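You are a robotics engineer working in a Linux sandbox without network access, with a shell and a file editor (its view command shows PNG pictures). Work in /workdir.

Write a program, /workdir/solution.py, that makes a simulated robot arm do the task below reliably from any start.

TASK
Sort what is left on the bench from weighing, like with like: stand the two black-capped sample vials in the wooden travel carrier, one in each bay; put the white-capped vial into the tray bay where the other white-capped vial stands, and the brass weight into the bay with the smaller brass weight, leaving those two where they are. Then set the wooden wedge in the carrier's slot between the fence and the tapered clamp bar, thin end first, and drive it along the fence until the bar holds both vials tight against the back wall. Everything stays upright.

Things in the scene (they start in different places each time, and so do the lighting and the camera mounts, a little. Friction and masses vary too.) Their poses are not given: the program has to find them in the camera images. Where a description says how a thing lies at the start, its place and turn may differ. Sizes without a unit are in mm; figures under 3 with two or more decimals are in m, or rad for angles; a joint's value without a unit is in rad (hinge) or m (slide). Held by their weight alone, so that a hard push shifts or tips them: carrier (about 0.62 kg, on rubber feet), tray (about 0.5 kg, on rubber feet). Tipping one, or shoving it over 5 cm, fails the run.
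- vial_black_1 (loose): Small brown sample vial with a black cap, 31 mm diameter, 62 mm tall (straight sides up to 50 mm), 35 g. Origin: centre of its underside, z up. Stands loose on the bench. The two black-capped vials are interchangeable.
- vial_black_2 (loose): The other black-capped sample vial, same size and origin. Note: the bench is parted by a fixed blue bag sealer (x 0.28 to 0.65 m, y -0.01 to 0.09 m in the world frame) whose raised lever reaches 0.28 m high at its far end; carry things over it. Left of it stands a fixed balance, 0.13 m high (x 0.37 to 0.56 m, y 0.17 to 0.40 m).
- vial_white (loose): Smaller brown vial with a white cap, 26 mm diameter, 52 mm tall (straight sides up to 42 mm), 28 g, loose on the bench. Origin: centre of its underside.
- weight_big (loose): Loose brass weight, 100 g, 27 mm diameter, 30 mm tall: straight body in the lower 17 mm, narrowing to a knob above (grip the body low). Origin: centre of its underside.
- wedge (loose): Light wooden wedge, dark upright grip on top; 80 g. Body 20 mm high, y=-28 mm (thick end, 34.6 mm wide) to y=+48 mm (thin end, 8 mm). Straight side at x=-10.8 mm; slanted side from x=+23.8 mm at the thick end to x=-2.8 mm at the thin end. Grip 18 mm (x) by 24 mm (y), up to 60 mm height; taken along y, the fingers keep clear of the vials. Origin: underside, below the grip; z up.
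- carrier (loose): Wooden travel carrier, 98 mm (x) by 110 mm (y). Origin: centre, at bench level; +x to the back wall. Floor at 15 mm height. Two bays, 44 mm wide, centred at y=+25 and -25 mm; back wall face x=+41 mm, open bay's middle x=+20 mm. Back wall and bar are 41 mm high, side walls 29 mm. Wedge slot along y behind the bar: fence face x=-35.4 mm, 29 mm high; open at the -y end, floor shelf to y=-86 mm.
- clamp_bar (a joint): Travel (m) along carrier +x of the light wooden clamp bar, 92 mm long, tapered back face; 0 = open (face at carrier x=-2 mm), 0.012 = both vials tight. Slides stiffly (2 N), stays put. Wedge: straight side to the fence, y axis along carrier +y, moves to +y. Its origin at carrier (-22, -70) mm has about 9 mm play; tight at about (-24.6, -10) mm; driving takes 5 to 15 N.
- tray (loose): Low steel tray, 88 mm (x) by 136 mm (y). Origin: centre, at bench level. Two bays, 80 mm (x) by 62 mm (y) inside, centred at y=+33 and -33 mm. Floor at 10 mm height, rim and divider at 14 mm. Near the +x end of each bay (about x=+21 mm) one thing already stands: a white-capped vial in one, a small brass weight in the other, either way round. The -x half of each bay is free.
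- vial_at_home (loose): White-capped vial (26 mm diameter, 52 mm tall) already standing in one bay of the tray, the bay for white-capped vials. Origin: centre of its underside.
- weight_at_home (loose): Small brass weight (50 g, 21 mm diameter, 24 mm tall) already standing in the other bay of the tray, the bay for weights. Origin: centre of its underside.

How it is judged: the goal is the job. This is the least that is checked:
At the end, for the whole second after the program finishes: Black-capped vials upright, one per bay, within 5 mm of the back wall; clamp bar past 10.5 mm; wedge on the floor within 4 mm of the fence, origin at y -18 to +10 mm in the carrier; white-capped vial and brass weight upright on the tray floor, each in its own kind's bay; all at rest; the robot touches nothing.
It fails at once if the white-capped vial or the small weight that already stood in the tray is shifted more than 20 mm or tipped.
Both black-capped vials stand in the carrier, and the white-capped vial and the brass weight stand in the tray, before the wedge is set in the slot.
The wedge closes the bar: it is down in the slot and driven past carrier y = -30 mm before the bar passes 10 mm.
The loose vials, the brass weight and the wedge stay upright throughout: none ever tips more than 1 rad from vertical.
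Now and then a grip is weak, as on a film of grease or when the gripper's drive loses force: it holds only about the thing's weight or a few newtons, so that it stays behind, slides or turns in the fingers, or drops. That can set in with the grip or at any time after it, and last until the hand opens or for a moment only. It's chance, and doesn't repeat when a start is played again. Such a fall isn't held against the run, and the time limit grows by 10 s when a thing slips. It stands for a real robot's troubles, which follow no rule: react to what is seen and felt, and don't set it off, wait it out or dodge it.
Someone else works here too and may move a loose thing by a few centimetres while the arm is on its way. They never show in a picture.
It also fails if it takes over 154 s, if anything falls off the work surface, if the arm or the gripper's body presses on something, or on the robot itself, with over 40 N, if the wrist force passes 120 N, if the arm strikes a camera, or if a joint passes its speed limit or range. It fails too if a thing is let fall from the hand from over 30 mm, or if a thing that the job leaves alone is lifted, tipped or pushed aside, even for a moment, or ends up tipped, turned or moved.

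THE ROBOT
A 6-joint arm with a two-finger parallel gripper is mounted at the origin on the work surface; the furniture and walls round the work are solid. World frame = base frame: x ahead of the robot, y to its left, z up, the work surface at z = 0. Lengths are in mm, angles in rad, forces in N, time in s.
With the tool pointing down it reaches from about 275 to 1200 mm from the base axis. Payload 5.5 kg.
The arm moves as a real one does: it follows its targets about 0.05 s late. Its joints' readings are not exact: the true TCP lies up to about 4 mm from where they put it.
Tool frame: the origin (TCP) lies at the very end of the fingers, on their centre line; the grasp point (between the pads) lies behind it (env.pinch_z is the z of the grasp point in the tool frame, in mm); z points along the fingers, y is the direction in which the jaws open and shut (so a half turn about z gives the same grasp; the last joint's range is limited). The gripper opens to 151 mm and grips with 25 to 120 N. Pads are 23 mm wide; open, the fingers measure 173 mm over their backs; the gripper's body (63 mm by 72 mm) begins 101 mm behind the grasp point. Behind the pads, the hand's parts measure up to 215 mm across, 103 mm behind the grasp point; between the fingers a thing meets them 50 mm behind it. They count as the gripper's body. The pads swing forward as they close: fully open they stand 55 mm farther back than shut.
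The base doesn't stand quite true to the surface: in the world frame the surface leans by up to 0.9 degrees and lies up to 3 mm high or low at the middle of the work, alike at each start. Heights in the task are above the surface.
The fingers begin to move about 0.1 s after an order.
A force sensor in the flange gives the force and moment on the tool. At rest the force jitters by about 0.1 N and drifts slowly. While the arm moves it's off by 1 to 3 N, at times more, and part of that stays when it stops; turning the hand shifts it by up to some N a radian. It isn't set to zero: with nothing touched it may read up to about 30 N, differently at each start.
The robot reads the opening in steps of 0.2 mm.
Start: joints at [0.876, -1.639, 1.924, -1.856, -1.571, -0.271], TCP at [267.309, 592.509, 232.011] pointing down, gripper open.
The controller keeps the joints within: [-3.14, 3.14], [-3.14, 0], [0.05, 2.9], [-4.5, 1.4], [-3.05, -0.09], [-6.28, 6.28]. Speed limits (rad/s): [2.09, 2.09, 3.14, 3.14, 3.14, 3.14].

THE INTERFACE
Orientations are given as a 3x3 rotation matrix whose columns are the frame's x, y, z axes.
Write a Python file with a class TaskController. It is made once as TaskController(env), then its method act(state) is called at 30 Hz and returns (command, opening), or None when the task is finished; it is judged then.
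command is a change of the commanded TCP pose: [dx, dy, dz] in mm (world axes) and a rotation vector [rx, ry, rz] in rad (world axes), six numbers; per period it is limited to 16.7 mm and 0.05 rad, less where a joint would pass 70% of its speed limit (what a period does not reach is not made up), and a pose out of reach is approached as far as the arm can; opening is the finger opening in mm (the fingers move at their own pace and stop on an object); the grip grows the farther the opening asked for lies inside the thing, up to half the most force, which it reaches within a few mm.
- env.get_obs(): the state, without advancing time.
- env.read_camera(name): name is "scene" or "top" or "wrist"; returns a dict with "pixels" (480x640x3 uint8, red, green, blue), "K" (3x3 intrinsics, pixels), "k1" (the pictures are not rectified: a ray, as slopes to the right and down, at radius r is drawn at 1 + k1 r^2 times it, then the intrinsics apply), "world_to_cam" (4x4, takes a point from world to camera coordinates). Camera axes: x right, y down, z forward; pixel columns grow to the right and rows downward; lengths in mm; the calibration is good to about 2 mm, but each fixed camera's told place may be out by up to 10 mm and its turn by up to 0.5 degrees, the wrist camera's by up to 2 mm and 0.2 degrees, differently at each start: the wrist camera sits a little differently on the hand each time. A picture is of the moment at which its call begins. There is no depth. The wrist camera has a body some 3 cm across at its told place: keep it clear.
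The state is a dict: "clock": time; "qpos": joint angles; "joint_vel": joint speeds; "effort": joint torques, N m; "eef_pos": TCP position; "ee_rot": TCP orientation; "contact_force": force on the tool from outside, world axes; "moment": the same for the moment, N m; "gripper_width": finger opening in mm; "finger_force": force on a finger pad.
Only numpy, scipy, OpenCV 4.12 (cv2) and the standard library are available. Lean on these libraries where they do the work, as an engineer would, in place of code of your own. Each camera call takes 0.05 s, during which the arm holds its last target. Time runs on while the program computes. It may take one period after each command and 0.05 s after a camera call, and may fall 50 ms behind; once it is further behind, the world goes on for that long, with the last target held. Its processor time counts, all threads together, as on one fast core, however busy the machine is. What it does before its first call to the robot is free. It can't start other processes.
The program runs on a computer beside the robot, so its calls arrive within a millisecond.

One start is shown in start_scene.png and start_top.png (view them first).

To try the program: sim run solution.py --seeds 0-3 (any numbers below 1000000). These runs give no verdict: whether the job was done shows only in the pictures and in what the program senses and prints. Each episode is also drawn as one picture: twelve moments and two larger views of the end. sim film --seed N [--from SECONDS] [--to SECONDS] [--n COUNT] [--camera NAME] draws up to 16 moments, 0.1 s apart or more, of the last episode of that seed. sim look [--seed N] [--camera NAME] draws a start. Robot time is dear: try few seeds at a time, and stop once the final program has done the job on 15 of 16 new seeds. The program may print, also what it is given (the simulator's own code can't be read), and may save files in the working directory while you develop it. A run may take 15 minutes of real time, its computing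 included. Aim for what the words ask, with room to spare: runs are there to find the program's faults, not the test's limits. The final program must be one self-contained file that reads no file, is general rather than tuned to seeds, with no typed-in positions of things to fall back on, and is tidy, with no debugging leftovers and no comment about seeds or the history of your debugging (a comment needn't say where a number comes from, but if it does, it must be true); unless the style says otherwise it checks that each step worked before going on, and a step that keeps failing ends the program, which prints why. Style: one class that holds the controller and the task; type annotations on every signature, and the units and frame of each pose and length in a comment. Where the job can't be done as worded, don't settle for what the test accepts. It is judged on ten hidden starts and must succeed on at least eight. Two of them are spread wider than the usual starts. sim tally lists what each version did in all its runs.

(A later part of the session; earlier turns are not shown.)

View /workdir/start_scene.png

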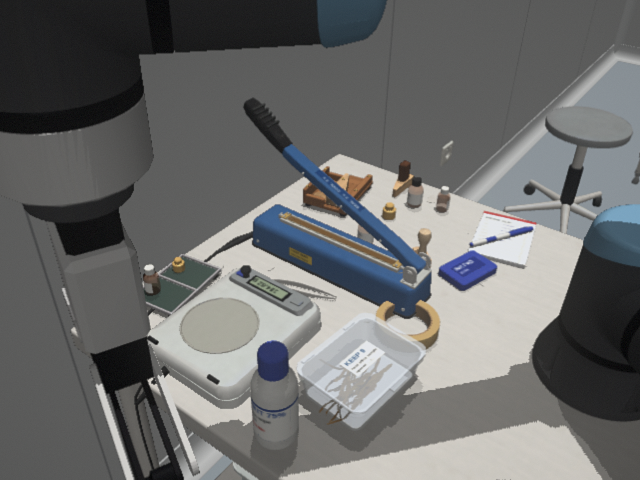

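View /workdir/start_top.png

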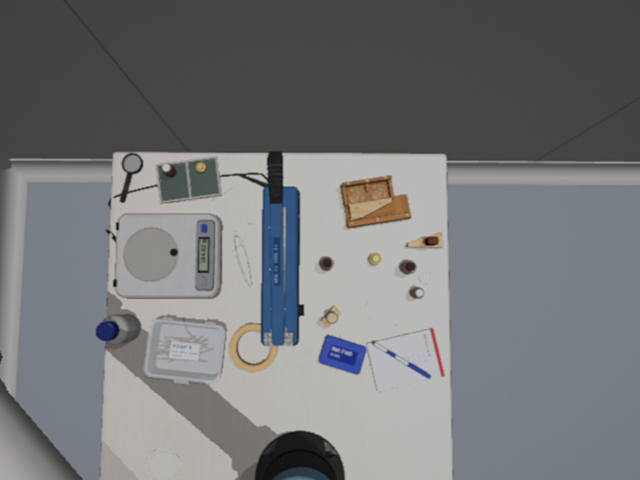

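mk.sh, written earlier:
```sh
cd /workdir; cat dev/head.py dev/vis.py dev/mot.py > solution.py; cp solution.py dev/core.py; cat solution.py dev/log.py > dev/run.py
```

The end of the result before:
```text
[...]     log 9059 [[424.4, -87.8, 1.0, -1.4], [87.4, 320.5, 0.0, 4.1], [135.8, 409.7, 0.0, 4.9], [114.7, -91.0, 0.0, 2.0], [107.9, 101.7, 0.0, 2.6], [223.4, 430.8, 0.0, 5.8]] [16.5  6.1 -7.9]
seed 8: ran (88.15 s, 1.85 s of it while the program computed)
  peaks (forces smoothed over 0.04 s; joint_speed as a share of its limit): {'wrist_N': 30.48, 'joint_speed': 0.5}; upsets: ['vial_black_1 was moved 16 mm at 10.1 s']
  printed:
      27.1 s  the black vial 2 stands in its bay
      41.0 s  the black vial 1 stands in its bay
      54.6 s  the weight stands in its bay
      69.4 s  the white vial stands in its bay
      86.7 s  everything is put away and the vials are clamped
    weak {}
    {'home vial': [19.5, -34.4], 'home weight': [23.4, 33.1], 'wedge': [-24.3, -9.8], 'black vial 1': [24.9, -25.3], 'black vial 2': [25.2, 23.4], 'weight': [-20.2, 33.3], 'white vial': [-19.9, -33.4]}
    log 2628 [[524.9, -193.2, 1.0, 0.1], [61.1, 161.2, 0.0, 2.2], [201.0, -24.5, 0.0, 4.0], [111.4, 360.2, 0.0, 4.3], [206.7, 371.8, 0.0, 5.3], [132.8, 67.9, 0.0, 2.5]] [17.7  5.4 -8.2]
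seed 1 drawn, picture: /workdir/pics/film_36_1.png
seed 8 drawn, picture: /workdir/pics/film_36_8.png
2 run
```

```bash
cd /workdir && sh dev/mk.sh && cat solution.py | sed -n 1,520p
```

```bash
cd /workdir && sed -n 521,1200p solution.py | head -c 29000
```

```bash
cd /workdir && wc solution.py; cat dev/log.py; cat dev/ed.py; sim tally
```

```text
"""Sort two kinds of vial and a brass weight into a carrier and a tray, then wedge the carrier's clamp.

Things are found in the wrist camera's pictures by drawing their known shapes over the picture and
moving them until the colours agree. Contacts are made under force control.

Conventions: lengths in mm, angles in rad, forces in N, time in s. A pose is a 4x4 matrix from a
thing's own frame to the world frame (the robot's base frame) unless a comment names another frame.
A yaw is the heading of a frame's x axis about world z. The wrist camera is on the tool's +x side.
"""
from typing import Any, Generator, Optional, Sequence

import cv2
import numpy as np
from scipy.ndimage import uniform_filter1d
from scipy.optimize import minimize
from scipy.spatial.transform import Rotation

Array = np.ndarray
Command = tuple[Array, float]  # TCP step (mm, rad; world axes) and finger opening (mm)
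Steps = Generator[Command, None, Any]  # a motion, one command per control period
View = dict[str, Any]  # a wrist picture with its calibration, see TaskController._make_view
Part = tuple[Optional[str], Array]  # a material, and a convex solid's corners (mm, thing's frame)

PERIOD = 1 / 30  # s
TRAVEL_SPEED = 380.0  # mm/s
TURN_SPEED = 1.2  # rad/s
LEAN_SPEED = 0.7  # rad/s
TRAVEL_MARGIN = 25.0  # mm kept above and beside obstacles while travelling
SURVEY_OPENING = 70.0  # mm
HOVER_HEIGHT = 78.0  # mm of the TCP above the floor a thing stands on, which clears the tallest
LOOK_HEIGHT = 120.0  # mm, world z of the TCP for a close look
LOOK_BACK = 75.0  # mm, along tool -x from the point looked at to the TCP
GRASP_PLAY = 22.0  # mm by which the fingers are wider than a thing they reach for
RELEASE_PLAY = 10.0  # mm, the same when they let go
SLIP_LIMIT = 1.5  # mm of apparent movement in the hand that counts as a slip
FIRM_GRIP = 45.0  # N on a pad; a sound grip gives 60
ATTEMPTS = 8

# TCP positions (mm, world) from which the camera covers the bench, left and right of the sealer.
SURVEY_STOPS = ((510, 230, 220), (620, 230, 220), (620, -190, 220), (495, -190, 220), (370, -190, 220))
SEARCH_STOPS = ((400, 200, 240), (430, -130, 160), (560, -130, 160))  # further ones, for a thing that is lost

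# Fixed obstacles (mm, world): x range, y range, height at the near end and at the far end.
SEALER = (280, 650, -10, 90, 80, 80)
LEVER = (280, 650, 25, 65, 105, 290)
BALANCE = (370, 560, 170, 400, 130, 130)
CLUTTER_HEIGHT = 75.0  # mm, assumed for anything else that is seen on the bench

# The hand as boxes (mm, tool frame): x range, reach beyond a pad's face in y, and the height of the
# box's underside above the TCP. Fingertips, knuckles, links, body, camera, wrist.
HAND = ((-12, 12, 13, 0), (-12, 12, 21, 22), (-20, 20, 37, 38), (-42, 42, 37, 112), (0, 108, 10, 190),
        (-70, 70, 50, 250))

# Each material's colour relative to the lit bench: mean (ln R/G, ln G/B, ln brightness), then its
# spread in saturation, hue and brightness.
MATERIALS = {
    "bench": ((0.0, 0.0, -0.25), (0.025, 0.025, 0.4)),
    "burnt": ((-0.03, -0.02, 0.0), (0.05, 0.05, 0.15)),  # overexposed bench
    "black": ((0.0, -0.015, -1.4), (0.04, 0.04, 0.4)),
    "white": ((-0.01, -0.01, -0.05), (0.03, 0.03, 0.25)),
    "murky": ((0.08, 0.04, -1.0), (0.035, 0.03, 0.4)),  # something dark behind a brownish haze
    "glass": ((0.18, 0.125, -0.85), (0.07, 0.035, 0.4)),
    "wood": ((0.33, 0.38, -0.7), (0.09, 0.055, 0.35)),
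    "pale": ((0.2, 0.32, -0.35), (0.06, 0.05, 0.4)),
    "grip": ((0.33, 0.265, -1.35), (0.09, 0.045, 0.35)),
    "brass": ((0.16, 0.51, -0.4), (0.08, 0.06, 0.4)),
    "shine": ((0.02, 0.33, -0.12), (0.1, 0.06, 0.15)),  # overexposed brass or pale wood
    "mat": ((-0.145, 0.03, -0.85), (0.05, 0.035, 0.4)),
}
# The materials that a part may look like, since haze washes colours out and shadow darkens them.
LOOKS = {
    "black": ("black", "bench"),
    "cap": ("black", "murky", "bench"),
    "white": ("white", "burnt", "bench", "black"),
    "glass": ("glass", "grip", "murky"),
    "label": ("glass", "murky", "bench", "burnt"),
    "grip": ("grip", "glass", "murky"),
    "pale": ("pale", "shine"),
    "brass": ("brass", "pale", "shine"),
    "wood": ("wood", "pale", "shine", "grip", "glass"),
}
BENCH_TINT = (0.015, 0.023)  # ln R/G and ln G/B of the bench, less those of the hand's grey links
ODD_COLOUR = -1.0  # log density of a colour that is none of these
EVIDENCE_LIMIT = 3.0  # most log odds that one pixel may count for
GOOD_MATCH = 0.5  # least agreement, 0 to 1, at which a thing counts as seen
SURE_MATCH = 0.7  # below this, a better place for it is looked for

# Each kind of thing that is picked up (mm, its own frame): its size across the jaws, and the z at
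# which the fingertips take it when it stands and when it lies.
GRASPS = {
    "black vial": (31.0, 33.0, 28.0),
    "white vial": (26.0, 22.0, 22.0),
    "weight": (27.0, 5.5, 13.0),
    "wedge": (24.0, 33.0, 41.0),
}
LOOSE = ("black vial 1", "black vial 2", "weight", "white vial")  # in the order they are best moved
FLOORS = {"carrier": 15.0, "tray": 10.0}  # mm above the bench
CARRIER_BAY = (20.5, 25.0)  # mm, carrier frame: where a vial is put in the +y bay
TRAY_BAY = (-19.0, 33.0)  # mm, tray frame: middle of the free half of the +y bay
WEDGE_START = (-21.0, -65.0)  # mm, carrier frame: the wedge's origin when it is set down
WEDGE_MEETS_BAR = -48.0  # mm, carrier y of its origin shortly before it touches the open bar
WEDGE_TIGHT = (-24.6, -10.0)  # mm, carrier frame: its origin when the vials are tight
ABOVE_BAR = 43.0  # mm, carrier z of the TCP at which the fingertips still pass over the bar


class TaskController:
    """Runs the job as one generator that yields a command per control period."""

    def __init__(self, env: Any) -> None:
        cv2.setNumThreads(1)
        self.shapes = self._make_shapes()
        self.env = env
        self.state = env.get_obs()
        self.target = self._tool()  # commanded TCP pose
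        self.yaw = self._heading(self.target)  # commanded tool yaw, not wrapped
        self.lean = 0.0  # commanded lean of the hand from upright, towards the tool's +x side
        self.opening = SURVEY_OPENING  # mm, commanded
        self.camera_shift = np.zeros(3)  # mm, camera frame: correction to the told calibration
        self.bench = np.zeros(3)  # bench plane, world: z (mm) = bench . (x, y, 1)
        self.kinds = {
            "carrier": "carrier", "tray": "tray", "home vial": "white vial", "home weight": "small weight",
            "wedge": "wedge", "black vial 1": "black vial", "black vial 2": "black vial", "weight": "weight",
            "white vial": "white vial",
        }
        self.poses: dict[str, Array] = {}  # last known pose of each thing
        self.touches: list[Array] = []  # what was felt of the bench, as rows (a, b): a . bench = b (mm)
        self.clutter = np.zeros((0, 2))  # mm, world x and y of other things seen on the bench
        self.first_clutter = self.clutter  # the same, before anything was handled
        self.handled: set[str] = set()  # things that have been picked up
        self.fallen: dict[str, Array] = {}  # mm, world x and y: where each thing that has gone astray was lost
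        self.spots = np.zeros((0, 2))  # mm, world x and y: a grid over where the loose things stood
        self.held: Optional[str] = None
        self.in_hand = np.eye(4)  # pose of the held thing in the tool frame
        self.taken_at = np.zeros(3)  # mm, world: where the held thing stood
        self.grip_held_firm = True  # whether the grip has been firm ever since
        self.grip_width = 0.0  # mm, the opening when the held thing was taken
        self.force_zero = np.zeros(3)  # N, world: the sensor's reading with nothing touched
        self.steps = self._job()

    def act(self, state: dict[str, Any]) -> Optional[Command]:
        self.state = state
        if self.held:
            if state["finger_force"] > 1.0:
                self.poses[self.held] = self._tool() @ self.in_hand
            self.grip_held_firm &= state["finger_force"] > FIRM_GRIP
            if state["gripper_width"] < self.opening + 1:  # the fingers have shut on nothing
                self._say(f"the {self.held} has dropped")
                self.fallen[self.held] = self.poses[self.held][:2, 3]
                self.poses[self.held] = self._at_rest(self.held, self.poses[self.held])
                self.held = None
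        try:
            return next(self.steps, None)
        except RuntimeError as error:
            print(f"Stopped at {state['clock']:.1f} s: {error}")
            return None

    def _say(self, text: str) -> None:
        print(f"{self.state['clock']:6.1f} s  {text}")

    # ---------------------------------------------------------------- geometry

    @staticmethod
    def _pose(position: Sequence[float], yaw: float = 0.0) -> Array:
        """Upright pose at a position (mm)."""
        pose = np.eye(4)
        pose[:2, :2] = [[np.cos(yaw), -np.sin(yaw)], [np.sin(yaw), np.cos(yaw)]]
        pose[:3, 3] = position
        return pose

    @staticmethod
    def _pitch(angle: float) -> Array:
        """The turn about y that tips z towards +x, as a pose."""
        pose = np.eye(4)
        pose[:3, :3] = Rotation.from_euler("y", angle).as_matrix()
        return pose

    @classmethod
    def _down(cls, position: Sequence[float], yaw: float, lean: float = 0.0) -> Array:
        """Pose of the tool pointing down with the TCP at a position (mm, world)."""
        return cls._pose(position, yaw) @ cls._pitch(lean) @ np.diag([1.0, -1.0, -1.0, 1.0])

    @staticmethod
    def _stands(pose: Array) -> bool:
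        return bool(pose[2, 2] > 0.7)

    @staticmethod
    def _heading(pose: Array) -> float:
        """A pose's yaw. For a lying thing it is taken from the y axis, which stays level."""
        return float(np.arctan2(pose[1, 0], pose[0, 0]) if abs(pose[2, 2]) > 0.7
                     else np.arctan2(-pose[0, 1], pose[1, 1]))

    @staticmethod
    def _apply(pose: Array, points: Any) -> Array:
        """Points (mm) taken from a pose's own frame to its parent frame."""
        return np.asarray(points, float) @ pose[:3, :3].T + pose[:3, 3]

    def _tool(self) -> Array:
        """Measured pose of the tool."""
        pose = np.eye(4)
        pose[:3, :3], pose[:3, 3] = self.state["ee_rot"], self.state["eef_pos"]
        return pose

    def _local(self, frame: str, point: Array) -> Array:
        """A point (mm, world) in the frame of the named thing."""
        return self._apply(np.linalg.inv(self.poses[frame]), point)

    def _bench_height(self, point: Array) -> float:
        """World z (mm) of the bench under a point (mm, world)."""
        return float(self.bench @ [point[0], point[1], 1.0])

    def _container_under(self, point: Array) -> Optional[str]:
        """The container whose floor lies under a point (mm, world), if any."""
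        for name, low, high in (("carrier", (-47, -86), (49, 55)), ("tray", (-44, -68), (44, 68))):
            if name in self.poses:
                local = self._local(name, point)[:2]
                if np.all(local > low) and np.all(local < high):
                    return name
        return None

    def _carrier_bay(self, point: Array) -> int:
        """Which bay of the carrier a vial at a point (mm, world) stands in: 1 for +y, -1 for -y, else 0."""
        x, y, _ = self._local("carrier", point)
        return int(np.sign(y)) if abs(x - CARRIER_BAY[0]) < 10 and abs(abs(y) - CARRIER_BAY[1]) < 10 else 0

    def _floor_height(self, point: Array) -> float:
        """World z (mm) of the bench or the container's floor under a point (mm, world)."""
        return self._bench_height(point) + FLOORS.get(self._container_under(point), 0.0)

    def _at_rest(self, name: str, pose: Array) -> Array:
        """The pose nearest to a given one in which a thing stands or lies on what is under it."""
        point = pose[:3, 3]
        floor = self._bench_height(point) if name in FLOORS else self._floor_height(point)
        rest = self._pose((*point[:2], floor), self._heading(pose))
        if self._stands(pose):
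            return rest
        rest[2, 3] += GRASPS[self.kinds[name]][0] / 2
        return rest @ self._pitch(-np.sign(pose[2, 0]) * np.pi / 2)

    @staticmethod
    def _make_shapes() -> dict[str, list[Part]]:
        """Each kind of thing as convex parts (mm, its own frame), in the order they are drawn."""
        turn = np.linspace(0, 2 * np.pi, 20, endpoint=False)

        def prism(outline: Any, low: float, high: float) -> Array:
            return np.array([(x, y, z) for x, y in outline for z in (low, high)], float)

        def box(x0: float, x1: float, y0: float, y1: float, low: float, high: float) -> Array:
            return prism([(x0, y0), (x1, y0), (x1, y1), (x0, y1)], low, high)

        def disc(radius: float, low: float, high: float) -> Array:
            return prism(zip(radius * np.cos(turn), radius * np.sin(turn)), low, high)

        def vial(cap: str, scale: float, lying: bool = False) -> list[Part]:
            shoulder = np.vstack([disc(15.5, 33, 44), disc(10, 51, 51)])
            foot = [("glass", scale * disc(15.5, 0, 7))] if lying else []  # too faint from above to count
            return [("label", scale * disc(15.5, 0, 33)), *foot, ("glass", scale * shoulder),
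                    (cap, scale * disc(10, 51, 62))]

        def weight(scale: float) -> list[Part]:
            return [("brass", scale * disc(13.5, 0, 18)), ("brass", scale * disc(8, 18, 30))]

        bar = [(-3, -45.5), (-10, -45.5), (-34, 25), (-34, 45.5), (-3, 45.5)]
        return {
            "black vial": vial("black", 1.0),
            "black cap": [("cap", disc(10, 51, 62))],
            "white vial": vial("white", 26 / 31),
            "lying black vial": vial("black", 1.0, lying=True),
            "lying white vial": vial("white", 26 / 31, lying=True),
            "weight": weight(1.0),
            "small weight": weight(21 / 27),
            "wedge": [("pale", prism([(-10.8, -28), (23.8, -28), (-2.8, 48), (-10.8, 48)], 0, 20)),
                      ("grip", box(-9, 9, -12, 12, 20, 59))],
            "carrier": [("wood", solid) for solid in (
                box(-47, 49, -55, 55, 3, 15), box(-47, 7, -86, -55, 8, 15), box(-47, -35.4, -85, 55, 15, 29),
                box(-1, 41, -55, 55, 15, 29), box(41, 49, -55, 55, 15, 41), prism(bar, 15, 41))],
            "tray": [("mat", box(-40, 40, 2, 64, 10, 10)), ("mat", box(-40, 40, -64, -2, 10, 10))]
                    + [(None, box(-44, 44, y0, y1, 10, 14)) for y0, y1 in ((-68, -64), (-2, 2), (64, 68))]
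                    + [(None, box(x0, x1, -68, 68, 10, 14)) for x0, x1 in ((-44, -40), (40, 44))],
        }

    # ---------------------------------------------------------------- vision

    def _make_view(self, shot: dict[str, Any], tool: Array, width: float) -> View:
        """Turn a wrist picture, taken at a tool pose and finger opening (mm), into colour evidence."""
        pixels = cv2.GaussianBlur(shot["pixels"][:390].astype(np.float32), (3, 3), 0.5)
        red, green, blue = cv2.split(np.log(pixels + 6))
        colour = cv2.merge([red - green, green - blue, (red + green + blue) / 3])
        # The hand's grey links, always in the same two patches, show the colour of the light.
        links = np.vstack([colour[365:390, column:column + 30].reshape(-1, 3) for column in (205, 405)])
        colour = colour[:350]
        scene = colour[:230:4, ::4, 2]
        colour -= np.r_[np.median(links[:, :2], axis=0) + BENCH_TINT, np.percentile(scene, 92)].astype(np.float32)
        density = {}
        for material, (mean, spread) in MATERIALS.items():
            axes = self._pose((0, 0, 0), np.arctan2(mean[1], mean[0]))[:3, :3].T / np.array(spread)[:, None]
            offsets = cv2.transform(colour, np.c_[axes, -axes @ mean])
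            distance = cv2.transform(offsets * offsets, np.ones((1, 3)))
            density[material] = -0.5 * distance - np.float32(np.log(np.prod(spread) * (2 * np.pi) ** 1.5))
        camera = shot["world_to_cam"].copy()
        camera[:3, 3] += self.camera_shift
        view = {"camera": camera, "K": shot["K"], "k1": shot["k1"], "colour": colour, "density": density,
                "evidence": {}}
        # The hand hides everything below the fingertips' row except the gap between the fingers.
        half, back = width / 2, self._pad_setback(width)
        edge = [(13, half, -back), (-11.5, half, -back), (-11.5, half, -36 - back), (-11.5, min(half, 12), -80)]
        sides = [self._project(view, self._apply(tool, np.multiply(edge, (1, side, 1)))) for side in (-1, 1)]
        free = np.zeros(colour.shape[:2], np.uint8)
        free[:int(sides[0][0, 1])] = 1
        gap = np.vstack([sides[0] + (1, -2), sides[1][::-1] - (1, 2)])
        cv2.fillPoly(free, [np.round(gap).astype(np.int32)], 1)
        view["free"] = free
        return view

    @staticmethod
    def _pad_setback(width: float) -> float:
        """How far (mm) the fingertips stand behind the TCP at an opening (mm)."""
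        link = 80.0  # mm
        return float(link - np.sqrt(link ** 2 - (width / 2) ** 2))

    def _look(self) -> View:
        """A picture from where the arm stands."""
        self.state = self.env.get_obs()
        return self._make_view(self.env.read_camera("wrist"), self._tool(), self.state["gripper_width"])

    def _project(self, view: View, points: Array) -> Array:
        """Pixels (column, row) at which points (mm, world) are drawn."""
        seen = self._apply(view["camera"], points)
        slopes = seen[..., :2] / np.maximum(seen[..., 2:], 1.0)
        slopes *= 1 + view["k1"] * np.minimum(np.sum(slopes ** 2, axis=-1, keepdims=True), 3.0)
        return slopes * np.diag(view["K"])[:2] + view["K"][:2, 2]

    @staticmethod
    def _unproject(view: View, pixels: Array, height: float) -> Array:
        """Points (mm, world) at a world height (mm) that are drawn at the given pixels."""
        slopes = cv2.undistortPoints(np.asarray(pixels, float).reshape(-1, 1, 2), view["K"],
                                     np.array([view["k1"], 0, 0, 0]))[:, 0]
        camera = np.linalg.inv(view["camera"])
        rays = np.c_[slopes, np.ones(len(slopes))] @ camera[:3, :3].T
        return camera[:3, 3] + rays * (height - camera[2, 3]) / rays[:, 2:]

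    def _calibrate(self, shots: list[dict[str, Any]]) -> None:
        """Correct the camera's place on the hand from where the fingertips appear.

        The last shot is from where the arm stands, and all have the present finger opening."""
        width = self.state["gripper_width"]
        view = {"camera": shots[-1]["world_to_cam"] @ self._tool(), "K": shots[-1]["K"], "k1": shots[-1]["k1"]}
        grey = np.max([cv2.cvtColor(shot["pixels"], cv2.COLOR_RGB2GRAY) for shot in shots], axis=0)
        grey = grey.astype(np.float32)
        back, errors = self._pad_setback(width), []
        for side in (-1, 1):
            face = np.array([0.0, side * width / 2, -back])  # mm, tool frame: middle of the pad's end
            tip = np.array([12.0, side * (width / 2 + 6), -back])  # the fingertip's edge nearest the camera
            across = cv2.getRectSubPix(grey, (21, 9), self._project(view, face)).mean(axis=0)[::-side]
            along = cv2.getRectSubPix(grey, (3, 21), self._project(view, tip)).mean(axis=1)[::-1]
            edges = []
            for profile in (across, along):  # each runs from the dark finger out to the background
                dark = profile[:3].mean()
                rise = int(np.argmax(np.diff(profile)))
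                window = profile[max(rise - 1, 0):rise + 3]
                bright = np.clip((window - dark) / max(window[-1] - dark, 1.0), 0, 1)
                edges.append(max(rise - 1, 0) + np.sum(1 - bright) - 0.5 - 10)
            errors.append((-side * edges[0], -edges[1]))
        depth = self._apply(view["camera"], (0, 0, -back))[2]
        shift = np.mean(errors, axis=0) * depth / view["K"][0, 0]
        if np.abs(shift).max() < 6:
            self.camera_shift[:2] = shift

    def _evidence(self, view: View, kind: str) -> tuple[list[Optional[str]], Array]:
        """A kind's materials, and per pixel the log odds of each against everything else."""
        if kind not in view["evidence"]:
            names = [None] + sorted({name for name, _ in self.shapes[kind] if name})
            density = view["density"]
            own = {member for name in names for member in LOOKS.get(name, (name,))}
            if kind != "black cap":  # all other kinds may be seen against the bench
                own -= {"bench", "burnt", "white"}
            other = np.full_like(density["bench"], ODD_COLOUR)
            for name in set(density) - own - {"murky"}:
                np.maximum(other, density[name], out=other)
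            odds = [np.zeros_like(other)]
            for name in names[1:]:
                best = np.max([density[member] for member in LOOKS.get(name, (name,))], axis=0)
                odds.append(np.clip(best - other, -EVIDENCE_LIMIT, EVIDENCE_LIMIT))
            view["evidence"][kind] = names, np.array(odds)
        return view["evidence"][kind]

    def _draw(self, view: View, kind: str, pose: Array, canvas: Array, corner: Any, zoom: int,
              labels: Sequence[int]) -> None:
        """Paint a thing's parts on a zoomed canvas whose first pixel is the picture's `corner`."""
        parts = [points for _, points in self.shapes[kind]]
        pixels = (self._project(view, self._apply(pose, np.vstack(parts))) - corner + 0.5) * zoom - 0.5
        pixels, first = np.round(pixels * 16).astype(np.int32), 0
        for points, label in zip(parts, labels):
            cv2.fillConvexPoly(canvas, cv2.convexHull(pixels[first:first + len(points)]), label, shift=4)
            first += len(points)

    def _covered(self, view: View, names: Sequence[str]) -> Array:
        """Mask of the pixels that the named things cover, with a rim."""
        mask = np.zeros_like(view["free"])
        for name in names:
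            kind = self.kinds[name]
            self._draw(view, kind, self.poses[name], mask, (0, 0), 1, [1] * len(self.shapes[kind]))
        return cv2.dilate(mask, np.ones((7, 7), np.uint8))

    def _window(self, view: View, kind: str, pose: Array, free: Array, zoom: int) -> Optional[dict[str, Any]]:
        """The evidence round a thing's expected image; None if the thing is out of sight."""
        names, odds = self._evidence(view, kind)
        corners = np.vstack([points for _, points in self.shapes[kind]])
        pixels = self._project(view, self._apply(pose, corners))
        low = np.maximum(pixels.min(axis=0) - 16, 0).astype(int)
        high = np.minimum(pixels.max(axis=0) + 16, free.shape[::-1]).astype(int)
        if np.any(high - low < 20):
            return None
        area = np.s_[low[1]:high[1], low[0]:high[0]]
        mask = cv2.resize(free[area].astype(np.uint8), None, fx=zoom, fy=zoom, interpolation=cv2.INTER_NEAREST)
        planes = np.array([cv2.resize(plane[area], None, fx=zoom, fy=zoom) * mask for plane in odds])
        return {"view": view, "kind": kind, "corner": low, "zoom": zoom, "free": mask, "odds": planes,
                "labels": [names.index(name) for name, _ in self.shapes[kind]], "names": names,
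                "index": np.arange(mask.size).reshape(mask.shape)}

    def _compare(self, window: dict[str, Any], pose: Array) -> tuple[Array, Array]:
        """The thing drawn at a pose, as material numbers, and each pixel's log odds for that."""
        canvas = np.zeros(window["free"].shape, np.int32)
        self._draw(window["view"], window["kind"], pose, canvas, window["corner"], window["zoom"], window["labels"])
        return canvas, np.take(window["odds"], canvas * canvas.size + window["index"])

    def _agreement(self, window: dict[str, Any], pose: Array) -> float:
        """Overlap, 0 to 1, between the drawn thing and the pixels there and nearby that have its colours."""
        canvas, odds = self._compare(window, pose)
        free = window["free"] > 0
        body = (canvas > 0).astype(np.uint8)
        rim = cv2.dilate(body, np.ones((6 * window["zoom"] + 1,) * 2, np.uint8)) > body
        spill = np.sum(rim & (window["odds"].max(axis=0) > 2.0))
        shares = []
        for label in range(1, len(window["names"])):
            pixels = (canvas == label) & free
            if window["names"][label] != "label" and np.any(canvas == label):
                shares.append(np.sum(odds[pixels] > -0.3) / max(pixels.sum(), 0.4 * np.sum(canvas == label)))
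        if not shares:
            return 0.0
        return float(min(shares) * body.sum() / (body.sum() + spill))

    def _fit(self, name: str, pose: Array, view: View, rough: bool = False) -> tuple[Array, float]:
        """Slide a thing, and turn it if that shows, to where it best explains a view; also its agreement."""
        kind = self.kinds[name]
        if kind.endswith("vial") and not self._stands(pose):
            kind = "lying " + kind
        elif kind == "black vial" and name != self.held and self._carrier_bay(pose[:3, 3]):
            kind = "black cap"  # the glass does not show against wood
        hiding = [other for other in self.poses if other != name and other not in FLOORS
                  and (name in FLOORS or name in self.fallen or other == self.held)]
        zoom = 1 if rough else 2 if kind in FLOORS else 3
        window = self._window(view, kind, pose, view["free"] > self._covered(view, hiding), zoom)
        if window is None:
            return pose, 0.0
        turns = kind in FLOORS or kind == "wedge" or not self._stands(pose)
        axes = np.eye(4)[[True, True, False, turns]] * (1, 1, 1, 1 / 50)  # per mm of change: x, y, z, yaw

        def moved(change: Array) -> Array:
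            *shift, turn = change @ axes
            return self._pose(pose[:3, 3] + shift, turn) @ self._pose(-pose[:3, 3]) @ pose

        def cost(change: Array) -> float:
            return -float(self._compare(window, moved(change))[1].sum())

        best = np.zeros(len(axes))
        for step in (5.0,) if rough else (3.0, -1.0):
            simplex = best + np.vstack([np.zeros(len(axes)), step * np.eye(len(axes))])
            best = minimize(cost, best, method="Nelder-Mead", options={
                "initial_simplex": simplex, "xatol": 0.7 if rough else 0.15, "fatol": np.inf, "maxfev": 120}).x
        if kind == "black cap" and not self._carrier_bay(moved(best)[:3, 3]):
            return pose, 0.0
        return moved(best), self._agreement(window, moved(best))

    def _candidates(self, name: str, view: View) -> list[Array]:
        """First guesses of a thing's pose, one or more for each patch of its telling colour."""
        kind = self.kinds[name]
        # Telling material; the middle of its patch (mm, thing's frame); the patch's area (mm^2); yaws to try.
        material, middle, (least, most), yaws = {
            "carrier": ("wood", (0, -8, 25), (4000, 25000), 8),
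            "tray": ("mat", (0, 0, 10), (4000, 16000), 4),
            "wedge": ("pale", (2, 2, 20), (600, 4500), 8),
            "black vial": ("glass", (0, 0, 40), (120, 2800), 1),
            "white vial": ("glass", (0, 0, 34), (80, 2200), 1),
            "weight": ("brass", (0, 0, 15), (200, 1500), 1),
            "small weight": ("brass", (0, 0, 12), (120, 900), 1),
        }[kind]
        names, odds = self._evidence(view, kind)
        mask = ((odds[names.index(material)] > 1.0) & (view["free"] > 0)).astype(np.uint8)
        if kind == "wedge":
            mask |= (odds[names.index("grip")] > 1.0) & view["free"]
        mask = cv2.morphologyEx(mask, cv2.MORPH_OPEN, np.ones((2, 2), np.uint8))
        mask = cv2.morphologyEx(mask, cv2.MORPH_CLOSE, np.ones((13, 13) if kind in FLOORS else (3, 3), np.uint8))
        _, _, stats, centres = cv2.connectedComponentsWithStats(mask)
        guesses = []
        for size, centre in zip(stats[1:, cv2.CC_STAT_AREA], centres[1:]):
            point = self._unproject(view, centre, middle[2])[0]
            if least < size * (self._apply(view["camera"], point)[2] / view["K"][0, 0]) ** 2 < most:
                floor = self._at_rest(name, self._pose(point))[2, 3]
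                point = self._unproject(view, centre, floor + middle[2])[0]
                sweep = np.pi if kind == "tray" else 2 * np.pi
                guesses += [self._pose(point, yaw) @ self._pose(np.negative(middle))
                            for yaw in np.arange(yaws) * sweep / yaws]
                if name in self.fallen:
                    point = self._unproject(view, centre, floor + 15)[0]
                    guesses += [self._at_rest(name, self._pose(point, yaw) @ self._pitch(pitch)
                                              @ self._pose(np.negative(middle)))
                                for pitch in (np.pi / 2, -np.pi / 2)[:2 if kind == "wedge" else 1]
                                for yaw in np.arange(8) * np.pi / 4]
        if kind == "black vial" and name in self.handled:
            guesses += [self.poses["carrier"] @ self._pose((CARRIER_BAY[0], side * CARRIER_BAY[1], FLOORS["carrier"]))
                        for side in (1, -1)]
        return guesses

    def _may_be(self, name: str, pose: Array) -> bool:
        """Whether a pose is possible for a thing: not on the sealer, nor where something else is."""
        point = pose[:3, 3]
        if SEALER[0] < point[0] < SEALER[1] and SEALER[2] < point[1] < SEALER[3]:
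            return False
        if name in FLOORS:
            return True
```

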